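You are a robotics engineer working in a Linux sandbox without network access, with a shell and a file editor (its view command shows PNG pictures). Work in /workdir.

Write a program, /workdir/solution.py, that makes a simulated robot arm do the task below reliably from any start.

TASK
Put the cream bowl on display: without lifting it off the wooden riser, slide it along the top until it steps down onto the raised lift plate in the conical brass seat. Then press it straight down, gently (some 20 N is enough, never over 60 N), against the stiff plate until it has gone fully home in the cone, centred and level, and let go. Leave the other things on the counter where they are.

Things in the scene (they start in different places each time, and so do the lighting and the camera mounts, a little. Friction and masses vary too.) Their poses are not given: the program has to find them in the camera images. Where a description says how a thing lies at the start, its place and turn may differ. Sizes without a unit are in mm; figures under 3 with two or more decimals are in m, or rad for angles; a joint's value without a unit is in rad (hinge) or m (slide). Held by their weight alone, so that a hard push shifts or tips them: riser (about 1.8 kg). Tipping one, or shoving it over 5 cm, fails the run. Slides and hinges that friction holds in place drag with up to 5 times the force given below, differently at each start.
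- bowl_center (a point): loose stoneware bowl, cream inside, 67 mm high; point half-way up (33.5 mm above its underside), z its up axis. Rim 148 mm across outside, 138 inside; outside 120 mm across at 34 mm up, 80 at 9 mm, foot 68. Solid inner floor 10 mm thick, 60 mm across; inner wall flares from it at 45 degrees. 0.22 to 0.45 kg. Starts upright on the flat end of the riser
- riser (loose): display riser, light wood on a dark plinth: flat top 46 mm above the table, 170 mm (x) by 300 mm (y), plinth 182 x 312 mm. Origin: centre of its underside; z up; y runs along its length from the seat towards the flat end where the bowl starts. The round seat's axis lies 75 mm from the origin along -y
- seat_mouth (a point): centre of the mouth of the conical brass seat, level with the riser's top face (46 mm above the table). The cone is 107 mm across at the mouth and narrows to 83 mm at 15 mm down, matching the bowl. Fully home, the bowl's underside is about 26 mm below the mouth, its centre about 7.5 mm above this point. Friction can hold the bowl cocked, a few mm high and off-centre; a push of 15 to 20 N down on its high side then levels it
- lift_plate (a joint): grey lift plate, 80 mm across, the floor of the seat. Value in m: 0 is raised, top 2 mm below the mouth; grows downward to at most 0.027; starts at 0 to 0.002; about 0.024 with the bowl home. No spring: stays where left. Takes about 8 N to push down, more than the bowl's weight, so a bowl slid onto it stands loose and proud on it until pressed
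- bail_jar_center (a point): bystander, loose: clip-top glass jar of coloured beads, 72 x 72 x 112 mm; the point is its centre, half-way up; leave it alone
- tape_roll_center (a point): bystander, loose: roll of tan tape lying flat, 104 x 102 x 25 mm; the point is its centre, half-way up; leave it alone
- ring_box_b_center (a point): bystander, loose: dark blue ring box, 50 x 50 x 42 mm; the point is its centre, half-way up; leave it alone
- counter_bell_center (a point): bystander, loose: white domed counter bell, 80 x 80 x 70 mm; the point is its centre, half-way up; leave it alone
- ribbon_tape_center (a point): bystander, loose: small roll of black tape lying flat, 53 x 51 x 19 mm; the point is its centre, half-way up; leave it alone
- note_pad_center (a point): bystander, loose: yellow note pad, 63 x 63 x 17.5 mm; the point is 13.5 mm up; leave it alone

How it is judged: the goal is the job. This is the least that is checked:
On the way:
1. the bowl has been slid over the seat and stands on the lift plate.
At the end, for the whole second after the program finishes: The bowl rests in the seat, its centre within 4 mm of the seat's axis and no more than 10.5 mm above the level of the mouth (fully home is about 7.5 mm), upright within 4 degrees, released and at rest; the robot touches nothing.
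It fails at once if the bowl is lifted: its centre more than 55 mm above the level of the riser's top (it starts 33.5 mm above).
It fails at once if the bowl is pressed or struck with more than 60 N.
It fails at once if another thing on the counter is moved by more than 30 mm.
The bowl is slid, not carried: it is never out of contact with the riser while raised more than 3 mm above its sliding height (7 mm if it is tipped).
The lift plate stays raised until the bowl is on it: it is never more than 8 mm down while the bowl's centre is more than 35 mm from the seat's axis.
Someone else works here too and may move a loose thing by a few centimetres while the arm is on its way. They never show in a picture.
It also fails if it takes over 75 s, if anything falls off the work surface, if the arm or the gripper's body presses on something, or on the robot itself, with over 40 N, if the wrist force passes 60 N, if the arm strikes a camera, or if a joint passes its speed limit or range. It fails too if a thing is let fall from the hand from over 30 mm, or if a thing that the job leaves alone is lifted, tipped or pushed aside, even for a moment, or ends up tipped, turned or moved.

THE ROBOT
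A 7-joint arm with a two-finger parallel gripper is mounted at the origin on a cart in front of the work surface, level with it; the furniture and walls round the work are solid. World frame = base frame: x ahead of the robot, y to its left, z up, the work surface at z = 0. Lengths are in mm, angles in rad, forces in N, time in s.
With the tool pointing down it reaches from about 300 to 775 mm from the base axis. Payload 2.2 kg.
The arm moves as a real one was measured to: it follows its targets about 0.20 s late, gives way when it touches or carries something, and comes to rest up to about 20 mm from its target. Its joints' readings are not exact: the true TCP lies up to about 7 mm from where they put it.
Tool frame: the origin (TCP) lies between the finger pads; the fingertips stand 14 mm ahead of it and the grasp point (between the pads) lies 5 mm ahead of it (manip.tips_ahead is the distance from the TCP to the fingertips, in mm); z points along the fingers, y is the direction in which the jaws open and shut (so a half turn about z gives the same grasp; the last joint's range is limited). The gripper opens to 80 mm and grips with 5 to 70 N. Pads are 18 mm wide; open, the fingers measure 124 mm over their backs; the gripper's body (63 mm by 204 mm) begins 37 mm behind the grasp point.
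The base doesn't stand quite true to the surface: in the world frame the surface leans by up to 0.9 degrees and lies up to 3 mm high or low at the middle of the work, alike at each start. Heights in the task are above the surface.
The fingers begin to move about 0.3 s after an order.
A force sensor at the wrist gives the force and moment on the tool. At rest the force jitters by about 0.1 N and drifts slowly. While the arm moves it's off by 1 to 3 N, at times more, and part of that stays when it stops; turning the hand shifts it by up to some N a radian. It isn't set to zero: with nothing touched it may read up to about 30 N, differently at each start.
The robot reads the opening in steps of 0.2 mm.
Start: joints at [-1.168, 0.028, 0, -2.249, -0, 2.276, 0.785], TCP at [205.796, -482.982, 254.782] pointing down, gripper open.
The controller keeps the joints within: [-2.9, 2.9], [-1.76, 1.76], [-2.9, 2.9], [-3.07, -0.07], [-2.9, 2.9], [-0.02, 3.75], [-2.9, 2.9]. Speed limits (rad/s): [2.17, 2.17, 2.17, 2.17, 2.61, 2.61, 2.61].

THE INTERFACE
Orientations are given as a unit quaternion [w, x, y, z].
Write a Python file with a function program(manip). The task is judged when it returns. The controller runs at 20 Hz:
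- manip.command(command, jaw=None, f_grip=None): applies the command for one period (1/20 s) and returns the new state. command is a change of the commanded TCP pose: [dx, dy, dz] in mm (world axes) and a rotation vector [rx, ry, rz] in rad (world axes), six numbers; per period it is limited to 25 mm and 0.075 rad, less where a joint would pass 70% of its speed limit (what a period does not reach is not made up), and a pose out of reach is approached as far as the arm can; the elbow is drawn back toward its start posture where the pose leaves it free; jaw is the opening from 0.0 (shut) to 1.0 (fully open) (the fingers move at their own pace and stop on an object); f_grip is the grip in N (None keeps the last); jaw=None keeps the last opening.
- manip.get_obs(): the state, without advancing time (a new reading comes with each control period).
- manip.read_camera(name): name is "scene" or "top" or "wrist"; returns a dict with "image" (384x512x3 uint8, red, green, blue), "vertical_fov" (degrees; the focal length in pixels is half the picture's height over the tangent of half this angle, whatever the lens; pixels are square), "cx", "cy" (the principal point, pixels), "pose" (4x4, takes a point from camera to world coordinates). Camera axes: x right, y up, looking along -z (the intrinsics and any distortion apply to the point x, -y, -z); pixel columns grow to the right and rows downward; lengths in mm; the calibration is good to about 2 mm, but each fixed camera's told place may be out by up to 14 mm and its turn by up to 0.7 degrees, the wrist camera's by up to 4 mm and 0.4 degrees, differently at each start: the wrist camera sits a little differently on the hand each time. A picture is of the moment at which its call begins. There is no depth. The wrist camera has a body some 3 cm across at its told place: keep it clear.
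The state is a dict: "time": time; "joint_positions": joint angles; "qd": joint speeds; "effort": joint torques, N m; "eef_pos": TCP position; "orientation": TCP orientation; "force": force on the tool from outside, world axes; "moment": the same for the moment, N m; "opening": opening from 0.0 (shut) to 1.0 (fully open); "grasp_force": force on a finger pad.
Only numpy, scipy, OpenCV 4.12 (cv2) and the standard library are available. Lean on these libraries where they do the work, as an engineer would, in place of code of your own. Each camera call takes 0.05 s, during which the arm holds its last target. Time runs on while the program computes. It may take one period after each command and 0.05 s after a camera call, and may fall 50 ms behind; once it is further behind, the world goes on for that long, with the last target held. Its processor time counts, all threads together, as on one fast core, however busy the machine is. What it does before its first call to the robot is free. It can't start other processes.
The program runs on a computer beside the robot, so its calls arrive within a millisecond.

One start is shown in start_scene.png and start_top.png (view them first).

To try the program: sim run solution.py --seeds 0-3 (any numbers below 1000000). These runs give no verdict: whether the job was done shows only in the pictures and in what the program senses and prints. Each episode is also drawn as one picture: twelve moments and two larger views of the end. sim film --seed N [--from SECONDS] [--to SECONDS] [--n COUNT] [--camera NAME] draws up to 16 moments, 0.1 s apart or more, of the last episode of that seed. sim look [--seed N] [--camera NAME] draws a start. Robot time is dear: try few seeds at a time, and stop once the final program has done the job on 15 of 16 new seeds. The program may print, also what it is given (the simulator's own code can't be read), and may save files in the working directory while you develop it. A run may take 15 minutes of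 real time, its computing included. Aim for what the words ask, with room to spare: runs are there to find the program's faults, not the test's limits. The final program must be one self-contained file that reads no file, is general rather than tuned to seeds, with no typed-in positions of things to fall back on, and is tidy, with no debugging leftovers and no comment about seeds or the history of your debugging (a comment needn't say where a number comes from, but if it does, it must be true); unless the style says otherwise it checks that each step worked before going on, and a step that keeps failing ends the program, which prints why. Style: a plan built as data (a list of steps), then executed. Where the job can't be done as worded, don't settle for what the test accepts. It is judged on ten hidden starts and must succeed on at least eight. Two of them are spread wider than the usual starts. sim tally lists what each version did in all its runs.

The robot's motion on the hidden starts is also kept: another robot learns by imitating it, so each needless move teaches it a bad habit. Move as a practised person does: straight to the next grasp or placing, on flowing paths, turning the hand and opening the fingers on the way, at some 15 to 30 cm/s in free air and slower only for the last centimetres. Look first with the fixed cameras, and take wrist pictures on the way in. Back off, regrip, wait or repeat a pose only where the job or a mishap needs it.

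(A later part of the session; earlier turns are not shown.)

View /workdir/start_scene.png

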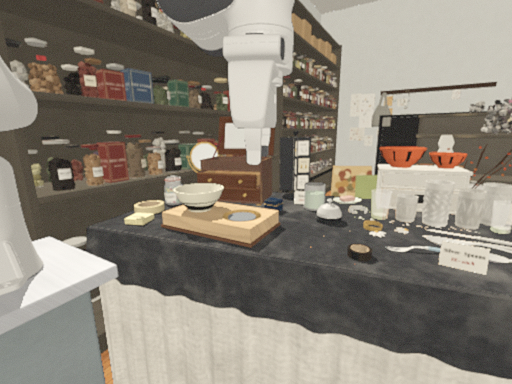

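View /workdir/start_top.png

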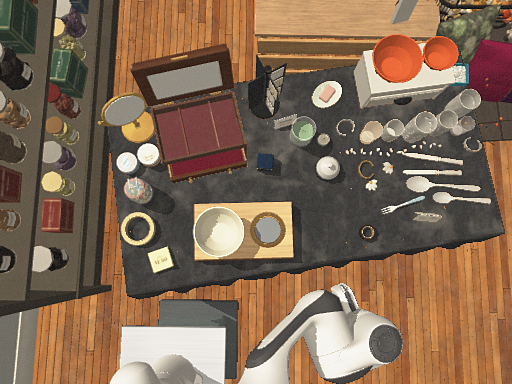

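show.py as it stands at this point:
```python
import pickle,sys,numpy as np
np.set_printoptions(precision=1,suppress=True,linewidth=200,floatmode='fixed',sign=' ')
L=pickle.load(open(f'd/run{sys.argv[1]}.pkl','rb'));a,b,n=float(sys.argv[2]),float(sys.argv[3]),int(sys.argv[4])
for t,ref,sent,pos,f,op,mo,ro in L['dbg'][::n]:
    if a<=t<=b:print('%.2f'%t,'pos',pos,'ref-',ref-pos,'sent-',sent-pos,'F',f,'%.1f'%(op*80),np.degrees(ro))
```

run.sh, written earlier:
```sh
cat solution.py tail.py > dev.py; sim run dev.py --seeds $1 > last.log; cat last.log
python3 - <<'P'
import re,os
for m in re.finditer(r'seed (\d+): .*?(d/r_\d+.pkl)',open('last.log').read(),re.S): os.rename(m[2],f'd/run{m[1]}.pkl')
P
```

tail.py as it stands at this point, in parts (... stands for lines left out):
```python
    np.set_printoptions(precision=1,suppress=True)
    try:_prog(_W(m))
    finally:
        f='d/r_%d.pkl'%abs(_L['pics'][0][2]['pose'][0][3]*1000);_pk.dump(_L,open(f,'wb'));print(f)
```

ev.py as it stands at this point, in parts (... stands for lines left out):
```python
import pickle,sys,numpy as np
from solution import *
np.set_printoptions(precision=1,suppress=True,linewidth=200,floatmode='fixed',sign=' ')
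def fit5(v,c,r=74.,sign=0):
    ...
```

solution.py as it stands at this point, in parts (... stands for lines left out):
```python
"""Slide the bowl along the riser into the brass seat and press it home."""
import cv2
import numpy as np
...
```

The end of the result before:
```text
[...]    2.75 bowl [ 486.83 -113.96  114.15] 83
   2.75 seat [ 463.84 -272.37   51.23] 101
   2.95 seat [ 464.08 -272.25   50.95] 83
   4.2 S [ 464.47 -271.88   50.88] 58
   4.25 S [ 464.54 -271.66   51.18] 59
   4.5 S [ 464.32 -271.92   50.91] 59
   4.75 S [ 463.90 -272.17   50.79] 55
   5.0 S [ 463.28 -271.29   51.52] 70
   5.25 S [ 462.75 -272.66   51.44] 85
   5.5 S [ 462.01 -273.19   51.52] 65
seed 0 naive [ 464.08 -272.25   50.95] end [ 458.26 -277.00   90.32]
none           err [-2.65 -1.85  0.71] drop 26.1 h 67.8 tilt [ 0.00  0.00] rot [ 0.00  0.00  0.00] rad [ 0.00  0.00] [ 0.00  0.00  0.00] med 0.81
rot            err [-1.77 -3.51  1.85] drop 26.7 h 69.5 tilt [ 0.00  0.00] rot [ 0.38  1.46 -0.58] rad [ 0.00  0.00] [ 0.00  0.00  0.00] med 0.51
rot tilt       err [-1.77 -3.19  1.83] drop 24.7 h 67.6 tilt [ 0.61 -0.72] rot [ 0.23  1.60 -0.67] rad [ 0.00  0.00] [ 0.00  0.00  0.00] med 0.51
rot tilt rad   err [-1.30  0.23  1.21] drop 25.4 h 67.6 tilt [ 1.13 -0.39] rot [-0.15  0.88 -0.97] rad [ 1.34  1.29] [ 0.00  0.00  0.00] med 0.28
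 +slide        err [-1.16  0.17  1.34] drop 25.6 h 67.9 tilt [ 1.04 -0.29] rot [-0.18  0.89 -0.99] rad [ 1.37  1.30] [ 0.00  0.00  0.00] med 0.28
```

```bash
cd /workdir; cp solution.py old.py; sed -i 's/from solution/from old/' bu.py ev.py; cat > solution.py <<'E'
"""Slide the cream bowl along the riser into the brass seat and press it home.

The open fingers go into the bowl and rest on its sloping inner wall, one ahead of the other.
That one hold serves both to draw the bowl along and to press it down.
Lengths are in mm, forces in N, times in s.
"""
from typing import Callable, NamedTuple

import cv2
import numpy as np
from numpy.linalg import norm
from scipy.ndimage import gaussian_filter
from scipy.optimize import least_squares
from scipy.spatial.transform import Rotation

cv2.setNumThreads(1)

# The things.
RISER_TOP, BOWL_HEIGHT, HOME_DEPTH = 46.0, 67.0, 26.0
RADIUS = {"bowl": 74.0, "seat": 53.5}   # the bowl's rim and the seat's mouth
PLATE_RADIUS = 40.0
TOUCH_DEPTH = 17.0                      # TCP below the rim when the open fingers meet the wall

# The arm.
PERIOD, LAG = 0.05, 0.2
REACH_CENTRE, REACH_HALF = np.array([525.0, 0.0]), np.array([300.0, 700.0])
TRAVEL_SPEED, SLIDE_SPEED, PRESS_SPEED = 240.0, 110.0, 30.0
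HOLD_FORCE, PRESS_FORCE, FORCE_LIMIT = 3.0, 20.0, 43.0
HAND_ROW = 355                          # the gripper's body fills the wrist picture below this row

UP = np.array([0.0, 0.0, 1.0])
_ANGLES = np.linspace(0, 2 * np.pi, 180, endpoint=False)
SPOKES = np.c_[np.cos(_ANGLES), np.sin(_ANGLES)]


def cap(vector, limit):
    return vector * min(1.0, limit / max(norm(vector), 1e-9))


# ---------------------------------------------------------------- vision

def ring_score(image, radius, noise):
    """For each pixel, how steadily the image rises outward across a circle round it (-1 to 1)."""
    smooth = cv2.GaussianBlur(image, (0, 0), 0.7)
    gx, gy = cv2.Sobel(smooth, -1, 1, 0) / 8, cv2.Sobel(smooth, -1, 0, 1) / 8
    size = np.hypot(gx, gy) + noise
    n = int(radius + 3)
    y, x = np.mgrid[-n:n + 1, -n:n + 1].astype(np.float32)
    r = np.hypot(x, y) + 1e-6
    weight = np.exp(-0.5 * ((r - radius) / 0.7) ** 2)
    weight /= weight.sum() * r
    return sum(cv2.filter2D(g / size, -1, weight * axis, borderType=cv2.BORDER_CONSTANT)
               for g, axis in ((gx, x), (gy, y)))


def hit_radius(origins, rays, centres, lean):
    """How far from a circle's centre each ray meets its plane, whose normal is (*lean, 1)."""
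    normal = np.r_[lean, 1.0]
    hits = origins + rays * ((centres - origins) @ normal / (rays @ normal))[:, None]
    return norm(hits - centres, axis=1)


class Circle(NamedTuple):
    centre: np.ndarray
    lean: np.ndarray
    rays: np.ndarray    # the rays to the edge points that agree with it


class View:
    """One picture and its camera; `twist` corrects the told turn, in camera axes."""

    def __init__(self, shot, twist=(0.0, 0.0, 0.0)):
        pose = np.asarray(shot["pose"])
        self.rgb = shot["image"]
        self.pos, self.rot = pose[:3, 3], pose[:3, :3] @ Rotation.from_rotvec(twist).as_matrix()
        self.focal = len(self.rgb) / 2 / np.tan(np.radians(shot["vertical_fov"]) / 2)
        self.principal = np.array([shot["cx"], shot["cy"]])
        logs = cv2.log(self.rgb.astype(np.float32) + 8)
        self.tint = logs[..., 2] - logs[..., 0]     # blue over red: shadows hardly show in it

    def project(self, points):
        q = (points - self.pos) @ self.rot
        return (self.principal + self.focal * q[..., :2] * [-1, 1] / q[..., 2:]).astype(np.float32)

    def search(self, thing, near, half, cell):
        """The best place for a thing in a level window round `near`, and its score."""
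        corner = near[:2] - half
        n = np.ceil(np.broadcast_to(half, 2) * 2 / cell).astype(int)
        quad = np.float32([[0, 0], [n[0], 0], n, [0, n[1]]])
        warp = cv2.getPerspectiveTransform(quad, self.project(np.c_[corner + quad * cell, [near[2]] * 4]))
        channel = self.rgb[..., 2].astype(np.float32) if thing == "bowl" else self.tint
        flat = cv2.warpPerspective(channel, warp, n.tolist(), borderMode=cv2.BORDER_REPLICATE,
                                   flags=cv2.INTER_LINEAR | cv2.WARP_INVERSE_MAP)
        if thing == "bowl":
            score = -ring_score(flat, RADIUS[thing] / cell, 4.0)
        else:
            score = (ring_score(flat, RADIUS[thing] / cell, 0.03)
                     - ring_score(flat, PLATE_RADIUS / cell, 0.03)) / 2
        _, best, _, at = cv2.minMaxLoc(score)
        return np.r_[corner + np.array(at) * cell, near[2]], best

    def edge_rays(self, thing, centre, lean, radius, band):
        """Rays to the sharpest change of tint on each spoke, within `band` of the circle."""
        radii = radius + np.arange(-band, band + 0.01, 0.25)
        uv = self.project(centre + np.c_[SPOKES, -SPOKES @ lean][:, None] * radii[:, None])
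        profile = cv2.remap(self.tint, uv[..., 0], uv[..., 1], cv2.INTER_LINEAR)
        slope = gaussian_filter(profile, (0.5, 3), order=(0, 1), mode=("wrap", "nearest"))
        if thing == "bowl":     # wood or counter may lie behind the rim
            slope = abs(slope)
        best = slope.argmax(1)
        good = (slope.max(1) > 0.01) & (best > 1) & (best < len(radii) - 2)
        good &= ((uv > 2) & (uv < [self.rgb.shape[1] - 3, HAND_ROW])).all((1, 2))
        pixels = uv[good, best[good]]
        return np.c_[(pixels - self.principal) * [1, -1] / self.focal, -np.ones(len(pixels))] @ self.rot.T

    def fit(self, thing, centre, lean, radius, free_lean=False):
        """The circle of known radius that fits the edges near a guess, or None."""
        for band in (6.0, 3.5, 2.5) if free_lean else (6.0, 2.5):
            rays = self.edge_rays(thing, centre, lean, radius, band)
            if len(rays) < 25:
                return None
            fit = least_squares(
                lambda x: hit_radius(self.pos, rays, x[:3], x[3:] / radius if free_lean else lean) - radius,
                np.r_[centre, lean * radius] if free_lean else centre,
                loss="cauchy", f_scale=band / 5, max_nfev=8)
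            centre, lean = fit.x[:3], fit.x[3:] / radius if free_lean else lean
        return Circle(centre, lean, rays[abs(fit.fun) < 1.0])


class Scene:
    """Where the bowl's rim and the seat's mouth are, and what is known of the wrist camera's errors."""

    def __init__(self):
        self.place = {}                 # thing -> centre
        self.radius = dict(RADIUS)      # as the edges appear
        self.lean = np.zeros(2)         # of the riser's top
        self.twist = np.zeros(3)        # of the wrist camera
        self.sightings = {thing: [] for thing in RADIUS}    # (view, rays) since it last moved

    @property
    def home(self):
        """The centre of the rim with the bowl fully home."""
        return self.place["seat"] + (BOWL_HEIGHT - HOME_DEPTH) * np.r_[self.lean, 1.0]

    def fit(self, view, thing, guess, points, free_lean=False):
        circle = view.fit(thing, guess, self.lean, self.radius[thing], free_lean)
        if circle and len(circle.rays) >= points and abs(circle.centre[2] - guess[2]) < 15:
            return circle
        return None

    def track(self, view, thing):
        """Find a thing afresh in a wrist picture, in case someone has moved it. True if seen."""
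        last = self.place[thing]
        guess, _ = view.search(thing, last, RADIUS[thing] + 70, 2.5)
        circle = self.fit(view, thing, guess, 75)
        if circle is None and self.sightings[thing]:
            circle = self.fit(view, thing, last, 55)
        if circle is None:
            return False
        if norm((circle.centre - last)[:2]) > 6:
            self.sightings[thing].clear()
        self.sightings[thing].append((view, circle.rays))
        self.place[thing] = circle.centre
        return True

    def survey(self):
        """Fit both circles to all sightings at once, together with the camera's twist.

        The hand's told turn is out by a degree or so, which would put the seat, seen from over
        the bowl, several mm from where the hand finds it.
        """
        things = list(RADIUS)
        rows = [(k, view.pos, view.rot, ray) for k, thing in enumerate(things)
                for view, rays in self.sightings[thing][-8:] for ray in rays[::3]]
        which, origins, rots, rays = map(np.array, zip(*rows))
        centres = np.array([self.place[thing] for thing in things])
        radii = np.array([RADIUS[thing] for thing in things])
        spread = np.repeat([30.0, 0.02, 0.02, 1.0], [6, 2, 3, 2])

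        def unpack(x):
            shift, lean, twist, swell = np.split(x * spread, [6, 8, 11])
            return centres + shift.reshape(2, 3), lean, twist, radii + swell

        def errors(x):
            centre, lean, twist, radius = unpack(x)
            turned = rays + np.cross(rots @ twist, rays)
            return np.r_[hit_radius(origins, turned, centre[which], lean) - radius[which], x]

        fit = least_squares(errors, np.zeros(len(spread)), loss="soft_l1", f_scale=0.5, max_nfev=10)
        centre, self.lean, self.twist, radius = unpack(fit.x)
        self.place, self.radius = dict(zip(things, centre)), dict(zip(things, radius))


# ---------------------------------------------------------------- motion

class Arm:
    """Runs a smooth reference point at the asked velocity and keeps the TCP on it."""

    def __init__(self, manip):
        self.manip = manip
        self._read(manip.get_obs())
        self.tare = self.raw_force
        self.ref, self.vel = self.pos, np.zeros(3)
        self.ref_rot = self.goal_rot = self.rot
        self.spin = np.zeros(3)
        self.trim, self.rot_trim = np.zeros(3), np.zeros(3)     # make up for sag and joint friction
        self.sent, self.sent_rot = self.pos, self.rot
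        self.trail = [(self.time - PERIOD, *self.ref)]

    def _read(self, obs):
        self.time, self.pos, self.raw_force = obs["time"], np.array(obs["eef_pos"]), np.array(obs["force"])
        self.rot = Rotation.from_quat(obs["orientation"], scalar_first=True)

    @property
    def force(self):
        return self.raw_force - self.tare

    def picture(self, camera):
        shot = self.manip.read_camera(camera)
        self._read(self.manip.get_obs())
        return shot

    def ticks(self, seconds):
        end = self.time + seconds
        tick = 0
        while self.time < end:
            yield tick
            tick += 1

    def towards(self, xy, speed, brake):
        """The level velocity that brings the reference to rest at xy."""
        gap = xy - self.ref[:2]
        return cap(5.0 * gap, min(speed, np.sqrt(2 * brake * norm(gap))))

    def rebase(self):
        """Take the present position as the reference, leaving the command as it is."""
        self.trim = self.trim + self.ref - self.pos
        self.ref = self.pos
        self.trail = [(self.trail[-1][0], *self.ref)]

    def move(self, level, vertical, servo=(1, 1, 1), accel=800.0):
        """One period. Only the axes marked in `servo` are held on the reference; the rest give way."""
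        now = self.manip.get_obs()["time"]
        dt = np.clip(now - self.trail[-1][0], PERIOD, 2 * PERIOD)
        self.vel = self.vel + cap(np.r_[level, vertical] - self.vel, accel * dt)
        self.ref = self.ref + self.vel * dt
        turn = (self.goal_rot * self.ref_rot.inv()).as_rotvec()
        self.spin = self.spin + cap(cap(4.0 * turn, 0.95) - self.spin, 3.0 * dt)
        self.ref_rot = Rotation.from_rotvec(self.spin * dt) * self.ref_rot

        self.trail = self.trail[-10:] + [(now, *self.ref)]
        times, *path = np.transpose(self.trail)
        due = np.array([np.interp(self.time - LAG, times, axis) for axis in path])
        gain = 2.0 * dt / (1 + (norm(self.vel) / 150) ** 2)
        self.trim = self.trim + gain * np.array(servo) * np.clip(due - self.pos, -8, 8)
        if norm(turn) < 0.02:
            self.rot_trim = cap(self.rot_trim + 1.5 * dt * (self.ref_rot * self.rot.inv()).as_rotvec(), 0.06)

        step = cap(self.ref + self.trim - self.sent, 24.5)
        twist = cap((Rotation.from_rotvec(self.rot_trim) * self.ref_rot * self.sent_rot.inv()).as_rotvec(), 0.074)
        self.sent, self.sent_rot = self.sent + step, Rotation.from_rotvec(twist) * self.sent_rot
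        self._read(self.manip.command(np.r_[step, twist], jaw=1.0, f_grip=70.0))


# ---------------------------------------------------------------- the job

class Job:
    """The steps. Each checks its own result and returns None, or what went wrong."""

    def __init__(self, manip):
        self.arm, self.scene = Arm(manip), Scene()
        self.rim_start = None           # the rim's centre with the bowl flat on the riser
        self.touch_z = None             # the TCP's height with the fingers resting in it there
        self.held = None                # the rim's centre from the TCP
        self.plate_drag = 0.0
        self.high_side = np.zeros(2)    # where to press a cocked bowl, from its centre

    def wrist_view(self):
        return View(self.arm.picture("wrist"), self.scene.twist)

    def see_held_bowl(self):
        """The rim's centre from the TCP, with the fingers in the bowl; None if not made out."""
        pos = self.arm.pos
        circle = self.scene.fit(self.wrist_view(), "bowl", pos + self.held, 30)
        return None if circle is None else circle.centre - pos

    def line_up_jaws(self):
        """Turn the jaws along the slide, the wrist camera on the side away from the base."""
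        bowl = self.scene.place["bowl"]
        along = bowl - self.scene.place["seat"]
        bearing = np.arctan2(bowl[1], bowl[0])
        yaw = bearing + (np.arctan2(along[1], along[0]) - bearing) % np.pi - np.pi / 2
        self.arm.goal_rot = Rotation.from_euler("xz", [np.pi, yaw])

    def locate(self):
        view = View(self.arm.picture("top"))
        seat, seat_score = view.search("seat", np.r_[REACH_CENTRE, RISER_TOP], REACH_HALF, 3.0)
        bowl, bowl_score = view.search("bowl", seat + BOWL_HEIGHT * UP, 280.0, 3.0)
        if seat_score < 0.4:
            return "the top camera does not show the seat"
        if bowl_score < 0.35 or norm((bowl - seat)[:2]) > 240:
            return "the top camera does not show the bowl on the riser"
        self.scene.place = {"bowl": bowl, "seat": seat}
        self.line_up_jaws()
        return None

    def reach(self):
        """Swing over the bowl and down into it, watching bowl and seat on the way."""
        arm, scene = self.arm, self.scene
        seen = -np.inf
        for tick in arm.ticks(8.0):
            off = norm((scene.place["bowl"] - arm.pos)[:2])
            if off < 240 and tick % 3 == 0:
                view = self.wrist_view()
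                scene.track(view, "seat")
                if scene.track(view, "bowl"):
                    seen = arm.time
                if off > 20:
                    self.line_up_jaws()
            rim = scene.place["bowl"]
            height = np.interp(norm((rim - arm.pos)[:2]), [7, 20, 200], [-TOUCH_DEPTH, 50, 140])
            if arm.time - seen > 0.7 or not scene.sightings["seat"]:
                height = max(height, 70)
            arm.move(arm.towards(rim[:2], TRAVEL_SPEED, 450), np.clip(3.5 * (rim[2] + height + 6 - arm.ref[2]), -150, 150))
            if arm.pos[2] < rim[2] - 2:
                return None
        return "the wrist camera does not show bowl and seat, or the hand cannot get over the bowl"

    def feel_down(self, xy, rim_z):
        """Lower the fingers until they rest on the inner wall. True if they do."""
        arm = self.arm
        arm.tare = arm.raw_force
        floor = rim_z - TOUCH_DEPTH
        for _ in arm.ticks(4.0):
            arm.move(arm.towards(xy, 50, 450), -np.clip(4 * (arm.ref[2] - floor), 18, 60), servo=(1, 1, 0))
            if arm.force[2] > HOLD_FORCE:
                return True
            if arm.pos[2] < floor - 14:
                break
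        return False

    def touch(self):
        arm, scene = self.arm, self.scene
        rim = scene.place["bowl"]
        if not self.feel_down(rim[:2], rim[2]):
            return "the fingers found no bowl"
        if arm.pos[2] > rim[2] - TOUCH_DEPTH + 11:
            return "the fingers met something too high up"
        arm.move(np.zeros(2), 0.0, servo=(0, 0, 0))
        if self.rim_start is None:
            scene.survey()
            self.rim_start, self.touch_z = scene.place["bowl"], arm.pos[2]
        self.held = scene.place["bowl"] - arm.pos
        return None

    def slide(self):
        """Draw the bowl over the seat, resting on it lightly so as to follow it down the step."""
        arm, scene = self.arm, self.scene
        across = arm.goal_rot.apply([1, 0, 0])
        arm.rebase()
        for tick in arm.ticks(6.0):
            left = norm((scene.home - self.held - arm.pos)[:2])
            if left < 1.5 and norm(arm.vel[:2]) < 10:
                break
            if tick % 5 == 2 and (held := self.see_held_bowl()) is not None:
                # Near the seat the bowl pitches, which spoils all but the sideways measure.
                change = held - self.held
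                self.held = self.held + 0.6 * (change if left > 70 else across * (change @ across))
            sunk = self.touch_z - arm.pos[2]
            vertical = np.clip(6 * (arm.force[2] - HOLD_FORCE), 5 * (sunk - 6), 5 * (sunk + 3))
            arm.move(arm.towards((scene.home - self.held)[:2], SLIDE_SPEED, 200), np.clip(vertical, -15, 15),
                     servo=(1, 1, 0), accel=350)
        held = self.see_held_bowl()
        if held is None:
            return "the bowl is no longer seen round the fingers"
        miss = norm((arm.pos + held - scene.home)[:2])
        print("DBG slide", arm.time, arm.pos + held - scene.home, held, self.held, arm.force, self.touch_z - arm.pos[2])
        if miss > 7:
            self.held = held
            return f"the bowl stands {miss:.0f} mm from the seat's axis"
        return None

    def bear(self, force, speed=PRESS_SPEED):
        """One period of bearing down with a force, giving way sideways so the cone centres the bowl."""
        arm = self.arm
        arm.move(cap(3.0 * arm.force[:2], 25), np.clip(3.5 * (arm.force[2] - force), -speed, speed), servo=(0, 0, 0))

    def press(self):
        arm = self.arm
        nearly_home = self.touch_z - HOME_DEPTH + 8
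        for _ in arm.ticks(6.0):
            if arm.pos[2] < nearly_home:
                break
            self.bear(FORCE_LIMIT)
            self.plate_drag = arm.force[2]
        force = np.clip(self.plate_drag + 8, PRESS_FORCE, FORCE_LIMIT)
        heights = []
        for _ in arm.ticks(3.0):
            self.bear(force)
            heights.append(arm.pos[2])
            if arm.force[2] > force - 2 and len(heights) > 5 and heights[-5] - heights[-1] < 0.3:
                break
        print("DBG press", arm.time, self.plate_drag, arm.force, self.touch_z - arm.pos[2], arm.pos + self.held - self.scene.home)
        if arm.pos[2] > nearly_home:
            return f"the bowl sank only {self.touch_z - arm.pos[2]:.0f} mm under {arm.force[2]:.0f} N"
        return None

    def withdraw(self):
        """Ease off and rise straight out of the bowl."""
        arm = self.arm
        for _ in arm.ticks(2.0):
            if arm.force[2] < 8:
                break
            self.bear(-20.0, speed=70.0)
        arm.rebase()
        goal = arm.pos + 85 * UP
        for _ in arm.ticks(3.0):
            arm.move(arm.towards(goal[:2], 50, 450), np.clip(5 * (goal[2] - arm.ref[2]), -150, 150), servo=(1, 1, 0))
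            if abs(goal[2] - arm.ref[2]) < 1.5:
                break

    def let_go(self):
        scene = self.scene
        self.withdraw()
        view = self.wrist_view()
        guess, _ = view.search("bowl", scene.home, RADIUS["bowl"] + 30, 2.5)
        rim = scene.fit(view, "bowl", guess, 70, True) or scene.fit(view, "bowl", scene.home, 70, True)
        if rim is None:
            return "the bowl is not seen in the seat"
        scene.place["bowl"] = rim.centre
        proud = HOME_DEPTH - (self.rim_start - rim.centre) @ np.r_[scene.lean, 1.0]
        tilt = np.degrees(norm(rim.lean - scene.lean))
        print("DBG end", self.arm.time, rim.centre - scene.home, len(rim.rays), np.degrees(rim.lean - scene.lean), "lean", np.degrees(scene.lean), "twist", np.degrees(scene.twist), scene.radius)
        state = f"the bowl stands {proud:+.1f} mm from its home height, tilted {tilt:.1f} degrees"
        if proud > 2.0 or tilt > 3.0:
            self.high_side = cap(150 * (scene.lean - rim.lean), 10.0)
            return state
        print(state)
        return None

    def touch_high_side(self):
        rim = self.scene.place["bowl"]
        self.arm.rebase()
        return None if self.feel_down(rim[:2] + self.high_side, rim[2]) else "the fingers found no bowl"


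class Step(NamedTuple):
    name: str
    run: Callable
    tries: int = 1
    before_retry: tuple = ()


PLAN = [
    Step("find bowl and seat", Job.locate, 3),
    Step("reach into the bowl", Job.reach),
    Step("rest the fingers on its wall", Job.touch, 2, (Job.withdraw, Job.reach)),
    Step("slide it onto the lift plate", Job.slide, 3),
    Step("press it home", Job.press, 2),
    Step("let go and check", Job.let_go, 3, (Job.touch_high_side, Job.press)),
]


def execute(job, step):
    """Run a step, with its retries. Returns None, or why it failed in the end."""
    fault = step.run(job)
    for _ in range(step.tries - 1):
        if fault is None:
            break
        print(f"{step.name}: {fault}; trying again")
        for action in (*step.before_retry, step.run):
            if fault := action(job):
                break
    return fault


def program(manip):
    job = Job(manip)
    for step in PLAN:
        if fault := execute(job, step):
            print(f"Stopped at '{step.name}': {fault}")
            if job.arm.pos[2] < RISER_TOP + BOWL_HEIGHT + 10:
                job.withdraw()
            return
    print("The bowl is home.")
E
cat > tail.py <<'E'

import pickle as _pk
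_prog=program
_L=dict(log=[],pics=[],dbg=[])
_mv=Arm.move
def _move(a,*x,**k):
    _mv(a,*x,**k);_L['dbg'].append((a.time,a.ref.copy(),a.sent.copy(),a.pos.copy(),a.force.copy(),_L['log'][-1]['opening'],0,(a.rot*a.ref_rot.inv()).as_rotvec()))
Arm.move=_move
_tr=Scene.track
def _track(s,v,th):
    p=s.place[th];n=len(s.sightings[th]);r=_tr(s,v,th)
    if n and r and len(s.sightings[th])==1:print('MOVED',th,_L['log'][-1]['time'],s.place[th]-p)
    if not n and r:print('first',th,_L['log'][-1]['time'],s.place[th]-p)
    return r
Scene.track=_track
class _W:
    def __init__(s,m): s.m=m; s.tips_ahead=m.tips_ahead
    def get_obs(s): return s.m.get_obs()
    def command(s,*a,**k):
        o=s.m.command(*a,**k);_L['log'].append(o);return o
    def read_camera(s,n):
        t=s.m.get_obs()['time'];c=s.m.read_camera(n);_L['pics'].append((t,n,c));return c
def program(m):
    np.set_printoptions(precision=1,suppress=True,legacy='1.25')
    try:_prog(_W(m))
    finally:
        f='d/r_%d.pkl'%abs(_L['pics'][0][2]['pose'][0][3]*1000);_pk.dump(_L,open(f,'wb'));print(f)
E
bash run.sh 0-3; python3 show.py 0 2.4 30 2
```

```text
seed 0: ran (17.85 s)
  peaks (forces smoothed over 0.04 s; joint_speed as a share of its limit): {'wrist_N': 18.59, 'joint_speed': 0.2}
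  printed:
    first seat 1.4 [-11.   -7.7   6.1]
    first bowl 1.6 [-10.5  -7.    6.4]
    DBG slide 8.45 [ 1.  -0.6 22.2] [ 3.7  2.4 13.2] [ 3.   1.9 15.9] [ 1.6 -0.8  3.2] 2.1192972079132915
    DBG press 10.7 8.050577487184153 [-2.   2.  18.7] 27.047045066927964 [ 1.   1.4 -0.1]
    DBG end 12.2 [-0.3  0.2 -0.5] 168 [ 1.5 -3.3] lean [ 1.  -0.7] twist [-0.2  1.  -1. ] {'bowl': 75.47919331451246, 'seat': 54.88284764981294}
    let go and check: the bowl stands -0.7 mm from its home height, tilted 3.6 degrees; trying again
    DBG press 15.05 7.625623999800589 [-2.2 -0.  18.2] 25.643542529163454 [-1.2  2.9  1.3]
    DBG end 16.55 [-0.3  0.7 -0.7] 170 [ 1.9 -1.7] lean [ 1.  -0.7] twist [-0.2  1.  -1. ] {'bowl': 75.47919331451246, 'seat': 54.88284764981294}
    the bowl stands -0.8 mm from its home height, tilted 2.5 degrees
    The bowl is home.
    d/r_390172.pkl
seed 1: ran (10.6 s)
  peaks (forces smoothed over 0.04 s; joint_speed as a share of its limit): {'wrist_N': 22.9, 'joint_speed': 0.25}
  printed:
    first bowl 1.35 [  7.3 -16.7   0.5]
    first seat 1.75 [ 10.7 -18.5  12.3]
    DBG slide 5.0 [ 3.6  2.5 28.5] [ 1.2  8.  20.8] [-0.7  3.3 16. ] [-1.2  0.7  3.5] 2.7701633555133185
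    DBG press 7.85 12.826571991315596 [-1.2  1.5 19.3] 27.678124597368765 [-0.4  0.8 -1.2]
    DBG end 9.3 [-1.6  0.2  2. ] 164 [ 1.3 -0.2] lean [ 1.1 -0.3] twist [ 0.1  0.5 -0.5] {'bowl': 73.40316711042047, 'seat': 55.37349876254775}
    the bowl stands +0.3 mm from its home height, tilted 1.3 degrees
    The bowl is home.
    d/r_380021.pkl
seed 2: ran (9.65 s)
  peaks (forces smoothed over 0.04 s; joint_speed as a share of its limit): {'wrist_N': 22.82, 'joint_speed': 0.21}
  printed:
    first seat 0.95 [-15.9  -6.3  -0.4]
    first bowl 1.15 [-16.8  -6.8  -5.9]
    DBG slide 4.9 [ 1.2 -1.9 21.2] [-1.8  2.3 13.8] [-1.8  2.1 16.1] [-0.2  1.5  3.1] 1.9148367092140148
    DBG press 6.9 9.260756015211697 [-5.8  4.3 22.2] 26.366394529141843 [ 0.1 -3.6 -1. ]
    DBG end 8.35 [-2.1 -3.1  1.7] 168 [-1.4 -1.5] lean [-0.6 -0.2] twist [ 0.4  1.5 -0. ] {'bowl': 73.1791348794043, 'seat': 53.779557327467764}
    the bowl stands +1.6 mm from its home height, tilted 2.1 degrees
    The bowl is home.
    d/r_373420.pkl
seed 3: ran (20.5 s)
  peaks (forces smoothed over 0.04 s; joint_speed as a share of its limit): {'wrist_N': 25.65, 'joint_speed': 0.23}
  printed:
    first bowl 1.0 [-3.2  2.6  7. ]
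    first seat 1.2 [-3.4  5.8  1.9]
    DBG slide 4.75 [ 1.3 -0.6 23.4] [-1.   1.9 16.5] [-1.   1.2 18.1] [-0.   1.3  3.8] 2.2361964329701465
    DBG press 7.45 16.02688928206801 [-1.3  1.1 22.4] 26.733207885935883 [-0.8  0.6  0.5]
    DBG end 9.0 [-2.6 -0.3  1.1] 162 [ 0.  -1.3] lean [ 0.4 -0.8] twist [ 0.4  0.5 -0.2] {'bowl': 73.92184139917003, 'seat': 54.71838369000197}
    let go and check: the bowl stands +2.0 mm from its home height, tilted 1.3 degrees; trying again
    DBG press 12.5 16.02688928206801 [-5.4  4.1 22.8] 28.33642142989129 [-2.6  1.6 -1.1]
    DBG end 14.05 [-2.6 -0.2  1.1] 164 [ 0.1 -1.4] lean [ 0.4 -0.8] twist [ 0.4  0.5 -0.2] {'bowl': 73.92184139917003, 'seat': 54.71838369000197}
    let go and check: the bowl stands +2.1 mm from its home height, tilted 1.4 degrees; trying again
    DBG press 17.65 16.02688928206801 [-4.4  3.6 23. ] 28.46648396983302 [-2.6  1.7 -1.2]
    DBG end 19.2 [-2.6 -0.2  1. ] 163 [-0.  -1.4] lean [ 0.4 -0.8] twist [ 0.4  0.5 -0.2] {'bowl': 73.92184139917003, 'seat': 54.71838369000197}
    the bowl stands +2.0 mm from its home height, tilted 1.4 degrees
    The bowl is home.
    d/r_387719.pkl
seed 0 drawn, picture: /workdir/pics/film_20_0.png
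seed 1 drawn, picture: /workdir/pics/film_20_1.png
seed 2 drawn, picture: /workdir/pics/film_20_2.png
seed 3 drawn, picture: /workdir/pics/film_20_3.png
4 run
2.50 pos [ 478.7 -110.0  186.5] ref- [  6.9  -5.4 -29.6] sent- [ 13.1  -1.6 -32.7] F [-7.5 -2.4 -0.5] 79.9 [ 0.3  0.1  0.3]
2.60 pos [ 480.5 -110.5  172.9] ref- [  5.3  -4.6 -30.3] sent- [ 12.1  -1.4 -34.3] F [-7.6 -2.9  0.2] 79.9 [ 0.3  0.1  0.3]
2.75 pos [ 482.1 -111.5  149.9] ref- [  3.8  -3.4 -25.0] sent- [ 11.5  -1.0 -30.4] F [-7.2 -1.6 -1.0] 79.9 [ 0.3  0.2  0.3]
2.90 pos [ 483.1 -112.2  128.6] ref- [  3.3  -2.1 -12.9] sent- [ 11.8  -0.5 -20.0] F [-6.9 -2.9 -0.4] 79.9 [ 0.3  0.2  0.2]
3.00 pos [ 483.9 -112.3  117.8] ref- [ 2.7 -1.7 -5.7] sent- [ 11.7  -0.7 -13.2] F [-7.8 -3.4 -0.2] 79.9 [ 0.4  0.3  0.1]
3.15 pos [ 486.0 -112.3  107.6] ref- [ 0.9 -1.7 -1.2] sent- [10.3 -1.1 -8.3] F [-0.4 -0.7 -0.5] 79.9 [ 0.5  0.3  0.1]
3.25 pos [ 487.4 -112.6  103.9] ref- [-0.5 -1.5 -1.1] sent- [ 9.0 -1.2 -8.2] F [-0.3 -0.8  0.7] 79.9 [ 0.4  0.3  0.1]
3.35 pos [ 488.3 -113.1  100.8] ref- [-1.3 -1.0 -0.2] sent- [ 8.0 -1.0 -7.3] F [-0.7 -1.0  0.6] 79.9 [ 0.3  0.2  0.0]
3.45 pos [ 488.6 -113.4   97.8] ref- [-1.7 -0.7  0.9] sent- [ 7.4 -0.9 -6.2] F [-1.3 -0.1  2.2] 79.9 [ 0.3  0.1  0.0]
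3.55 pos [ 488.9 -113.4   97.2] ref- [-2.0 -0.7  0.7] sent- [ 6.9 -0.9 -6.4] F [-3.9  0.4  7.3] 79.9 [ 0.1  0.1 -0.0]
3.65 pos [ 489.1 -113.5   97.1] ref- [-0.7 -2.5  0.4] sent- [ 6.2 -3.4 -6.0] F [-4.1  0.8  7.5] 79.9 [-0.0  0.1  0.0]
3.80 pos [ 489.4 -113.9   97.1] ref- [ -2.9 -13.2   2.0] sent- [  3.9 -14.1  -4.4] F [-2.5  2.3  5.7] 79.9 [-0.2  0.1  0.1]
3.90 pos [ 489.5 -116.4   97.3] ref- [ -4.7 -21.2   2.6] sent- [  1.9 -22.6  -3.9] F [ 0.0  1.8  1.1] 79.9 [-0.3 -0.0 -0.2]
4.05 pos [ 487.5 -128.3   97.3] ref- [ -5.4 -25.6   0.9] sent- [  0.7 -28.5  -5.5] F [-0.1  1.2  1.5] 79.9 [-0.6 -0.0 -0.6]
4.15 pos [ 485.7 -138.3   97.1] ref- [ -5.5 -26.4   0.3] sent- [  0.3 -30.3  -6.1] F [ 0.1  1.7  1.9] 79.9 [-0.8  0.0 -0.6]
4.25 pos [ 483.7 -150.6   97.0] ref- [ -5.4 -25.0   0.0] sent- [  0.1 -29.9  -6.4] F [ 0.2  1.1  3.1] 79.9 [-0.8 -0.0 -0.5]
4.40 pos [ 480.6 -169.7   96.8] ref- [ -5.1 -22.2  -0.2] sent- [ -0.1 -28.5  -6.6] F [-0.9  1.8  2.9] 79.9 [-0.7 -0.2 -0.5]
4.50 pos [ 478.7 -181.3   96.7] ref- [ -5.0 -21.4  -0.4] sent- [ -0.4 -28.5  -6.8] F [ 0.0  1.8  2.6] 79.9 [-0.6 -0.3 -0.4]
4.65 pos [ 475.9 -199.7   96.6] ref- [ -5.0 -19.3  -0.4] sent- [ -0.7 -27.2  -6.9] F [ 0.2  1.1  2.8] 79.9 [-0.6 -0.5 -0.3]
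4.75 pos [ 474.3 -210.3   96.6] ref- [ -5.3 -19.5  -0.3] sent- [ -1.3 -27.7  -6.7] F [-0.4  1.1  3.5] 79.9 [-0.5 -0.7 -0.2]
4.85 pos [ 472.7 -221.6   96.5] ref- [ -5.5 -19.1  -0.1] sent- [ -1.9 -27.7  -6.5] F [ 0.1  1.1  2.7] 79.9 [-0.5 -0.9 -0.1]
5.00 pos [ 469.7 -238.4   96.2] ref- [ -5.3 -17.9   0.4] sent- [ -2.2 -27.1  -6.1] F [ 0.3  1.2  3.3] 79.9 [-0.5 -0.9 -0.1]
5.10 pos [ 467.5 -248.8   96.1] ref- [ -4.5 -15.7   0.6] sent- [ -1.8 -25.2  -5.9] F [-0.8  1.7  1.8] 79.9 [-0.4 -0.8 -0.1]
5.25 pos [ 463.6 -264.8   95.0] ref- [-2.3 -6.7  0.6] sent- [  0.0 -16.6  -5.8] F [-0.5 -0.1  3.8] 79.9 [-0.3 -0.5 -0.1]
5.35 pos [ 462.6 -271.9   95.0] ref- [-1.8 -1.6  0.7] sent- [  0.4 -11.3  -5.8] F [-0.2  1.5  3.5] 79.9 [-0.3 -0.4 -0.0]
5.45 pos [ 461.9 -276.0   94.9] ref- [-1.4  1.6  0.8] sent- [ 0.6 -7.6 -5.6] F [-0.5  1.1  3.7] 79.9 [-0.3 -0.4  0.0]
5.60 pos [ 461.9 -277.6   95.0] ref- [-2.2  2.5  1.2] sent- [-0.5 -5.7 -5.2] F [-0.4  1.3  3.4] 79.9 [-0.2 -0.3  0.1]
5.70 pos [ 461.7 -277.6   94.9] ref- [-2.2  2.3  1.6] sent- [-0.8 -5.3 -4.9] F [-0.4  1.5  3.8] 79.9 [-0.1 -0.2  0.1]
5.85 pos [ 461.7 -277.7   94.9] ref- [-2.6  2.3  2.4] sent- [-1.8 -4.5 -4.1] F [-0.1  1.4  4.1] 79.9 [-0.1 -0.2  0.1]
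5.95 pos [ 461.6 -277.7   94.9] ref- [-2.6  2.3  3.1] sent- [-2.2 -4.1 -3.3] F [ 0.1  1.4  4.4] 79.9 [-0.0 -0.2  0.1]
6.05 pos [ 461.5 -277.7   94.9] ref- [-2.7  2.3  4.1] sent- [-2.7 -3.6 -2.4] F [-0.0  1.5  4.8] 79.9 [ 0.0 -0.2  0.1]
6.20 pos [ 461.4 -277.7   94.9] ref- [-2.7  2.3  5.6] sent- [-3.6 -2.9 -0.8] F [ 0.2  1.7  4.7] 79.9 [ 0.1 -0.2  0.1]
6.30 pos [ 461.4 -277.8   94.9] ref- [-2.7  2.4  6.6] sent- [-4.1 -2.3  0.2] F [ 0.1  1.5  4.6] 79.9 [ 0.1 -0.2  0.0]
6.45 pos [ 461.1 -277.8   95.0] ref- [-2.5  2.4  7.5] sent- [-4.6 -1.6  1.0] F [ 0.5  1.6  3.7] 79.9 [ 0.1 -0.2  0.0]
6.55 pos [ 460.9 -277.8   95.1] ref- [-2.4  2.4  7.9] sent- [-5.0 -1.1  1.4] F [ 0.6  1.2  3.5] 79.9 [ 0.2 -0.1  0.0]
6.65 pos [ 460.8 -277.8   95.1] ref- [-2.3  2.4  8.1] sent- [-5.4 -0.7  1.6] F [ 0.7  1.2  3.1] 79.9 [ 0.1 -0.1  0.0]
6.80 pos [ 460.8 -277.7   95.1] ref- [-2.3  2.3  8.3] sent- [-6.1 -0.0  1.8] F [ 0.6  1.2  3.1] 79.9 [ 0.1 -0.0  0.0]
6.90 pos [ 460.7 -277.7   95.1] ref- [-2.3  2.4  8.3] sent- [-6.5  0.5  1.9] F [ 0.2  1.0  3.3] 79.9 [ 0.1 -0.0  0.0]
7.05 pos [ 460.6 -277.7   95.1] ref- [-2.4  2.3  8.4] sent- [-7.2  1.2  2.0] F [ 0.5  0.9  2.9] 79.9 [ 0.1  0.0 -0.0]
7.15 pos [ 460.6 -277.7   95.1] ref- [-2.4  2.3  8.3] sent- [-7.7  1.6  1.9] F [ 0.1  1.1  2.9] 79.9 [ 0.1  0.1 -0.0]
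7.25 pos [ 460.4 -277.7   95.1] ref- [-2.3  2.3  8.3] sent- [-8.1  2.1  1.9] F [ 0.1  1.1  2.8] 79.9 [ 0.1  0.1 -0.0]
7.40 pos [ 459.9 -277.4   95.0] ref- [-2.1  2.1  8.3] sent- [-8.5  2.6  1.9] F [ 0.3  0.8  3.0] 79.9 [ 0.1  0.1 -0.0]
7.50 pos [ 459.3 -277.2   95.0] ref- [-1.6  1.9  8.3] sent- [-8.3  2.7  1.9] F [ 0.3  0.6  3.1] 79.9 [ 0.1  0.2 -0.0]
7.65 pos [ 458.5 -276.8   95.1] ref- [-1.3  1.6  8.0] sent- [-8.4  3.0  1.5] F [ 1.1  0.2  2.5] 79.9 [ 0.1  0.2 -0.0]
7.75 pos [ 458.4 -276.7   95.2] ref- [-1.4  1.5  7.6] sent- [-8.6  3.1  1.2] F [ 1.2  0.1  2.3] 79.9 [ 0.1  0.2  0.0]
7.85 pos [ 458.2 -276.7   95.1] ref- [-1.3  1.5  7.2] sent- [-8.7  3.4  0.8] F [ 1.8 -0.1  2.3] 79.9 [ 0.1  0.2  0.0]
8.00 pos [ 458.1 -276.6   95.1] ref- [-1.7  1.5  6.7] sent- [-9.4  3.9  0.3] F [ 2.0 -0.2  2.4] 79.9 [ 0.1  0.2  0.0]
8.10 pos [ 457.9 -276.6   95.1] ref- [-1.6  1.5  6.3] sent- [-9.6  4.1 -0.1] F [ 2.2 -0.1  2.8] 79.9 [ 0.1  0.3  0.0]
8.25 pos [ 457.2 -276.4   95.1] ref- [-1.2  1.3  6.1] sent- [-9.5  4.4 -0.3] F [ 2.0 -1.0  3.1] 79.9 [ 0.1  0.3  0.0]
8.35 pos [ 456.7 -276.3   95.1] ref- [-0.8  1.3  6.1] sent- [-9.3  4.6 -0.4] F [ 1.6 -1.2  3.5] 79.9 [ 0.1  0.3  0.0]
8.50 pos [ 455.9 -276.0   95.1] ref- [ 0.5  0.8  3.2] sent- [-8.1  4.2 -3.2] F [ 1.9 -0.9  2.8] 79.9 [ 0.2  0.4 -0.0]
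8.60 pos [ 455.6 -275.9   94.9] ref- [ 1.4  0.4  0.3] sent- [-7.2  3.8 -6.1] F [ 1.9 -1.0  3.9] 79.9 [ 0.2  0.4 -0.0]
8.70 pos [ 455.7 -275.8   94.8] ref- [ 1.8 -0.1 -2.6] sent- [-6.8  3.4 -9.0] F [ 1.7 -0.9  4.6] 79.9 [ 0.1  0.3  0.0]
8.80 pos [ 455.8 -275.8   94.7] ref- [ 2.2 -0.3 -5.4] sent- [ -6.4   3.1 -11.8] F [ 1.5 -0.6  5.7] 79.9 [ 0.0  0.2 -0.0]
8.90 pos [ 455.9 -275.7   94.5] ref- [ 2.5 -0.5 -8.2] sent- [ -6.1   2.9 -14.7] F [ 0.9 -0.4  6.8] 79.9 [-0.0  0.1 -0.0]
9.00 pos [ 456.0 -275.6   94.3] ref- [  2.6  -0.8 -11.1] sent- [ -6.0   2.7 -17.5] F [ 0.8 -0.5  7.8] 79.9 [-0.1 -0.1 -0.0]
9.10 pos [ 456.0 -275.5   93.8] ref- [  2.9  -1.0 -13.6] sent- [ -5.7   2.5 -20.0] F [ 0.6 -0.4  7.9] 79.9 [-0.2 -0.1 -0.0]
9.20 pos [ 456.0 -275.5   92.5] ref- [  3.1  -1.2 -15.2] sent- [ -5.5   2.3 -21.6] F [ 0.9 -0.7  8.0] 79.9 [-0.2 -0.2 -0.0]
9.30 pos [ 456.0 -275.4   90.2] ref- [  3.4  -1.4 -15.9] sent- [ -5.2   2.1 -22.3] F [ 1.1 -0.7  8.2] 79.9 [-0.2 -0.2 -0.0]
9.40 pos [ 455.9 -275.3   87.4] ref- [  3.9  -1.7 -16.1] sent- [ -4.7   1.7 -22.5] F [ 1.3 -0.8  8.4] 79.9 [-0.2 -0.3  0.0]
9.50 pos [ 455.8 -275.2   84.5] ref- [  4.4  -2.0 -16.2] sent- [ -4.2   1.4 -22.6] F [ 1.6 -1.0  8.0] 79.9 [-0.2 -0.3  0.0]
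9.60 pos [ 455.7 -275.2   81.6] ref- [  5.1  -2.4 -16.3] sent- [ -3.5   1.0 -22.7] F [ 2.6 -1.6  8.7] 79.9 [-0.2 -0.4  0.0]
9.70 pos [ 455.7 -275.1   78.8] ref- [  5.8  -3.0 -16.5] sent- [ -2.8   0.5 -22.9] F [ 2.2 -1.4  8.1] 79.9 [-0.2 -0.4  0.0]
9.80 pos [ 455.8 -275.1   76.0] ref- [  6.3  -3.4 -16.7] sent- [ -2.3   0.1 -23.1] F [ 1.8 -1.0  8.2] 79.9 [-0.2 -0.4  0.0]
9.90 pos [ 455.9 -275.2   73.1] ref- [  6.8  -3.6 -16.8] sent- [ -1.8  -0.1 -23.2] F [  0.8   0.8  10.8] 79.9 [-0.1 -0.3  0.0]
10.00 pos [ 456.6 -274.8   72.0] ref- [  6.2  -3.8 -18.6] sent- [ -2.4  -0.3 -25.0] F [-0.1  0.3 12.4] 79.9 [-0.1 -0.2  0.1]
10.10 pos [ 456.6 -274.7   71.8] ref- [  6.0  -3.6 -20.7] sent- [ -2.6  -0.1 -27.2] F [-1.1  0.9 14.4] 79.9 [-0.1 -0.2  0.1]
10.20 pos [ 456.6 -274.6   71.7] ref- [  5.7  -3.4 -22.5] sent- [ -2.9   0.1 -28.9] F [-1.0  1.1 15.1] 79.9 [-0.1 -0.2  0.1]
10.30 pos [ 456.7 -274.5   71.3] ref- [  5.2  -3.2 -23.7] sent- [ -3.3   0.3 -30.2] F [-1.5  1.3 16.8] 79.9 [-0.1 -0.2  0.2]
10.40 pos [ 456.8 -274.2   71.0] ref- [  4.7  -3.0 -24.5] sent- [ -3.9   0.4 -31.0] F [-1.7  1.9 16.9] 79.9 [-0.1 -0.2  0.2]
10.50 pos [ 456.8 -273.8   70.4] ref- [  4.1  -2.9 -25.0] sent- [ -4.5   0.6 -31.5] F [-1.8  2.1 17.9] 79.9 [-0.1 -0.2  0.2]
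10.60 pos [ 456.8 -273.6   70.1] ref- [  3.5  -2.4 -25.4] sent- [ -5.0   1.1 -31.8] F [-2.0  2.2 18.8] 79.9 [-0.1 -0.1  0.3]
10.70 pos [ 456.9 -273.6   70.1] ref- [  2.9  -1.7 -25.8] sent- [ -5.7   1.8 -32.2] F [-2.0  2.0 18.7] 79.9 [-0.1 -0.1  0.2]
10.80 pos [ 456.9 -273.6   70.0] ref- [  2.2  -1.1 -20.4] sent- [ -6.4   2.3 -26.9] F [-2.2  1.7 18.5] 79.9 [-0.1 -0.1  0.2]
10.90 pos [ 456.9 -273.6   70.0] ref- [  1.6  -0.7 -13.4] sent- [ -7.0   2.8 -19.9] F [-1.9  1.7 18.5] 79.9 [-0.1 -0.1  0.2]
11.00 pos [ 457.0 -273.6   70.2] ref- [ 0.9 -0.1 -6.6] sent- [ -7.6   3.4 -13.1] F [-1.5  1.5 14.8] 79.9 [-0.1 -0.2  0.2]
11.10 pos [ 457.1 -273.6   70.4] ref- [ 0.4  0.3  0.2] sent- [-8.2  3.8 -6.2] F [-1.4  0.8 11.1] 79.9 [-0.1 -0.2  0.1]
11.20 pos [ 457.1 -273.6   70.7] ref- [-0.0  0.6  6.9] sent- [-8.6  4.0  0.5] F [-0.5  0.5  6.9] 79.9 [-0.1 -0.2  0.1]
11.30 pos [ 457.0 -273.5   71.0] ref- [ 0.1 -0.1 12.7] sent- [-8.5  4.0 13.2] F [ 1.0 -1.0  2.4] 79.9 [-0.0 -0.2 -0.0]
11.40 pos [ 456.1 -273.3   72.1] ref- [ 1.0 -0.3 26.6] sent- [-7.6  3.8 27.1] F [ 1.6 -1.5 -1.6] 79.9 [ 0.1  0.0 -0.1]
11.50 pos [ 454.7 -273.2   77.3] ref- [ 2.4 -0.4 36.4] sent- [-6.0  3.6 36.8] F [-0.7 -0.5 -2.2] 79.9 [ 0.4  0.5 -0.3]
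11.60 pos [ 454.4 -274.0   89.0] ref- [  2.7   0.4  39.7] sent- [-5.5  4.3 40.1] F [-1.1 -0.6 -0.2] 79.9 [ 0.5  0.8 -0.3]
11.70 pos [ 455.2 -275.0  105.0] ref- [  1.9   1.4  35.5] sent- [-6.0  5.4 35.9] F [-0.8 -1.2  0.5] 79.9 [ 0.4  0.8 -0.4]
11.80 pos [ 456.0 -275.9  121.9] ref- [  1.1   2.2  25.3] sent- [-6.5  6.6 25.8] F [-0.5 -0.6  1.0] 79.9 [ 0.2  0.7 -0.4]
11.90 pos [ 456.4 -276.0  135.7] ref- [  0.8   2.3  15.1] sent- [-6.7  7.1 15.6] F [ 0.3 -1.1  0.9] 79.9 [ 0.0  0.5 -0.4]
12.00 pos [ 455.9 -275.2  144.4] ref- [ 1.2  1.6  8.5] sent- [-6.1  6.8  9.0] F [-0.2 -1.1  0.4] 79.9 [-0.1  0.3 -0.4]
12.10 pos [ 455.2 -274.2  148.5] ref- [ 1.9  0.5  5.7] sent- [-5.1  6.0  6.2] F [-0.5 -0.6  0.3] 79.9 [-0.1  0.3 -0.3]
12.25 pos [ 454.5 -272.9  149.8] ref- [ 0.1  4.1 -6.0] sent- [-4.2  9.3 -0.6] F [-0.1  0.4 -0.2] 79.9 [-0.0  0.3 -0.2]
12.35 pos [ 453.9 -271.7  148.9] ref- [  0.7   4.9 -11.1] sent- [-3.5 10.0 -5.8] F [ 0.3  0.0  0.0] 79.9 [ 0.0  0.4 -0.2]
12.45 pos [ 451.8 -268.1  146.0] ref- [  2.8   2.4 -14.3] sent- [-1.3  7.7 -8.9] F [-0.8  0.1  0.4] 79.9 [ 0.3  0.7 -0.0]
12.55 pos [ 449.9 -264.4  142.7] ref- [  4.7  -0.7 -17.0] sent- [  1.2   4.5 -11.6] F [-0.2  0.6  0.6] 79.9 [ 0.5  1.0  0.2]
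12.65 pos [ 449.1 -262.0  138.6] ref- [  5.5  -2.7 -18.9] sent- [  2.9   2.1 -13.5] F [-0.1  0.4  0.3] 79.9 [ 0.5  1.0  0.3]
12.75 pos [ 449.0 -260.9  133.5] ref- [  5.6  -3.6 -19.7] sent- [  3.9   0.6 -14.4] F [-0.9  0.0  0.7] 79.9 [ 0.5  0.9  0.4]
12.85 pos [ 449.3 -260.8  127.6] ref- [  5.2  -3.6 -19.8] sent- [  4.5  -0.1 -14.4] F [-0.6  0.1  0.2] 79.9 [ 0.5  0.7  0.4]
12.95 pos [ 449.8 -261.0  121.3] ref- [  4.8  -3.4 -19.6] sent- [  4.9  -0.5 -14.2] F [-0.2 -0.6  0.3] 79.9 [ 0.4  0.6  0.4]
13.05 pos [ 450.2 -261.0  114.8] ref- [  4.4  -3.3 -19.1] sent- [  5.4  -1.1 -13.7] F [ 0.0 -0.3  0.1] 79.9 [ 0.4  0.4  0.3]
13.15 pos [ 450.4 -260.9  108.6] ref- [  4.2  -3.3 -18.9] sent- [  5.9  -1.6 -13.5] F [ 0.4 -0.3 -0.2] 79.9 [ 0.4  0.3  0.3]
13.25 pos [ 450.5 -260.9  102.5] ref- [  4.1  -3.4 -18.8] sent- [  6.6  -2.3 -13.4] F [-0.2  0.0 -0.2] 79.9 [ 0.4  0.2  0.3]
13.35 pos [ 450.7 -260.9   97.2] ref- [  3.9  -3.3 -18.9] sent- [  7.0  -2.8 -13.5] F [-0.3 -0.9  3.6] 79.9 [ 0.3  0.1  0.3]
13.45 pos [ 451.4 -262.5   94.0] ref- [  3.1  -2.0 -18.7] sent- [  6.2  -1.5 -13.3] F [-0.7 -0.3  3.2] 79.9 [ 0.1 -0.2  0.2]
13.55 pos [ 451.9 -263.7   91.1] ref- [  2.4  -1.0 -18.8] sent- [  5.6  -0.5 -13.4] F [-0.5 -0.8  3.6] 79.9 [ 0.1 -0.3  0.1]
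13.65 pos [ 452.3 -264.7   88.7] ref- [  1.9  -0.3 -19.4] sent- [  5.1   0.2 -14.1] F [-0.5 -1.6  3.9] 79.9 [-0.0 -0.4  0.1]
13.75 pos [ 452.6 -265.6   86.8] ref- [  1.5   0.0 -20.5] sent- [  4.6   0.6 -15.1] F [-0.2 -1.5  4.8] 79.9 [-0.1 -0.4  0.0]
13.85 pos [ 452.9 -266.3   85.0] ref- [  1.1   0.3 -21.7] sent- [  4.3   0.8 -16.3] F [-0.3 -1.7  5.4] 79.9 [-0.1 -0.5 -0.0]
13.95 pos [ 453.1 -267.1   83.1] ref- [  0.7   0.6 -22.8] sent- [  3.9   1.1 -17.4] F [-1.0 -1.7  6.1] 79.9 [-0.1 -0.5 -0.1]
14.05 pos [ 453.4 -268.0   81.2] ref- [  0.2   1.0 -23.9] sent- [  3.4   1.5 -18.5] F [-0.6 -1.5  6.6] 79.9 [-0.1 -0.5 -0.2]
14.15 pos [ 453.7 -268.8   79.4] ref- [ -0.2   1.3 -25.1] sent- [  3.0   1.8 -19.7] F [-0.4 -1.4  7.2] 79.9 [-0.2 -0.5 -0.2]
14.25 pos [ 453.9 -269.7   77.4] ref- [ -0.5   1.6 -26.1] sent- [  2.6   2.2 -20.7] F [-0.2 -2.3  7.9] 79.9 [-0.2 -0.5 -0.3]
14.35 pos [ 454.2 -270.5   75.5] ref- [ -0.9   1.8 -27.2] sent- [  2.3   2.3 -21.8] F [-0.1 -2.5  8.3] 79.9 [-0.2 -0.5 -0.3]
14.45 pos [ 454.4 -271.4   73.5] ref- [ -1.2   1.9 -28.2] sent- [  2.0   2.4 -22.8] F [-0.3 -2.6  8.7] 79.9 [-0.2 -0.5 -0.4]
14.55 pos [ 454.7 -272.1   72.0] ref- [ -1.6   1.9 -29.7] sent- [  1.5   2.5 -24.3] F [-2.1 -0.7 13.2] 79.9 [-0.2 -0.5 -0.4]
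14.65 pos [ 454.8 -272.1   71.9] ref- [ -2.3   1.8 -31.9] sent- [  0.9   2.3 -26.5] F [-2.3 -0.7 13.9] 79.9 [-0.2 -0.5 -0.4]
14.75 pos [ 454.7 -272.1   71.8] ref- [ -2.9   1.6 -33.8] sent- [  0.2   2.1 -28.4] F [-2.3 -0.7 15.3] 79.9 [-0.2 -0.5 -0.4]
14.85 pos [ 454.7 -272.1   71.7] ref- [ -3.6   1.4 -35.2] sent- [ -0.4   1.9 -29.9] F [-2.0 -0.6 16.0] 79.9 [-0.2 -0.4 -0.4]
14.95 pos [ 454.7 -272.1   71.6] ref- [ -4.2   1.2 -36.4] sent- [ -1.1   1.8 -31.0] F [-2.3 -0.2 17.1] 79.9 [-0.2 -0.5 -0.4]
15.05 pos [ 454.7 -272.1   71.5] ref- [ -4.9   1.2 -37.3] sent- [ -1.7   1.8 -31.9] F [-2.2 -0.0 18.2] 79.9 [-0.2 -0.5 -0.4]
15.15 pos [ 454.7 -272.1   71.5] ref- [ -5.5   1.2 -32.3] sent- [ -2.3   1.8 -26.9] F [-2.2  0.1 18.2] 79.9 [-0.2 -0.5 -0.4]
15.25 pos [ 454.8 -272.1   71.5] ref- [ -6.2   1.3 -25.3] sent- [ -3.1   1.8 -20.0] F [-2.4  0.5 17.6] 79.9 [-0.2 -0.5 -0.4]
15.35 pos [ 454.9 -272.2   71.6] ref- [ -7.0   1.5 -18.4] sent- [ -3.8   2.0 -13.1] F [-2.3  0.4 15.2] 79.9 [-0.2 -0.5 -0.3]
15.45 pos [ 455.0 -272.3   71.8] ref- [ -7.8   1.7 -11.7] sent- [-4.6  2.2 -6.3] F [-2.1  0.9 11.5] 79.9 [-0.2 -0.5 -0.3]
15.55 pos [ 454.9 -272.2   72.1] ref- [-8.2  1.8 -4.9] sent- [-5.1  2.3  0.5] F [-0.2 -0.8  6.2] 79.9 [-0.2 -0.5 -0.3]
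15.65 pos [ 454.8 -272.2   72.4] ref- [ 0.0 -0.0 12.7] sent- [-5.0  2.3 13.1] F [ 2.2 -2.0  1.3] 79.9 [-0.2 -0.4 -0.2]
15.75 pos [ 454.6 -272.2   73.6] ref- [  0.3   0.0  26.5] sent- [-4.7  2.3 26.9] F [ 1.9 -1.8 -1.9] 79.9 [-0.1 -0.3 -0.1]
15.85 pos [ 453.1 -271.8   78.9] ref- [ 1.8 -0.4 36.2] sent- [-3.2  1.9 36.7] F [-0.3  0.4 -1.4] 79.9 [ 0.2  0.3  0.0]
15.95 pos [ 453.0 -271.9   90.3] ref- [ 1.9 -0.3 39.7] sent- [-2.9  1.9 40.2] F [-0.0  0.6 -1.0] 79.9 [ 0.3  0.6  0.1]
16.05 pos [ 453.7 -272.6  106.1] ref- [  1.2   0.3  35.8] sent- [-3.4  2.6 36.2] F [-0.1 -0.8 -0.3] 79.9 [ 0.3  0.7  0.1]
16.15 pos [ 454.5 -273.3  122.8] ref- [  0.4   1.0  25.7] sent- [-4.0  3.3 26.2] F [ 0.5 -0.1 -0.5] 79.9 [ 0.2  0.5  0.1]
16.25 pos [ 455.0 -273.8  136.7] ref- [-0.1  1.5 15.5] sent- [-4.4  4.1 16.0] F [ 0.2 -0.6  0.6] 79.9 [ 0.0  0.4  0.1]
16.35 pos [ 455.2 -274.0  145.7] ref- [-0.2  1.7  8.7] sent- [-4.6  4.6  9.1] F [-0.3 -0.4  0.5] 79.9 [-0.1  0.3  0.1]
16.45 pos [ 455.1 -274.0  150.0] ref- [-0.2  1.8  5.5] sent- [-4.6  5.0  6.0] F [-0.4 -0.2 -0.0] 79.9 [-0.1  0.2  0.1]
```

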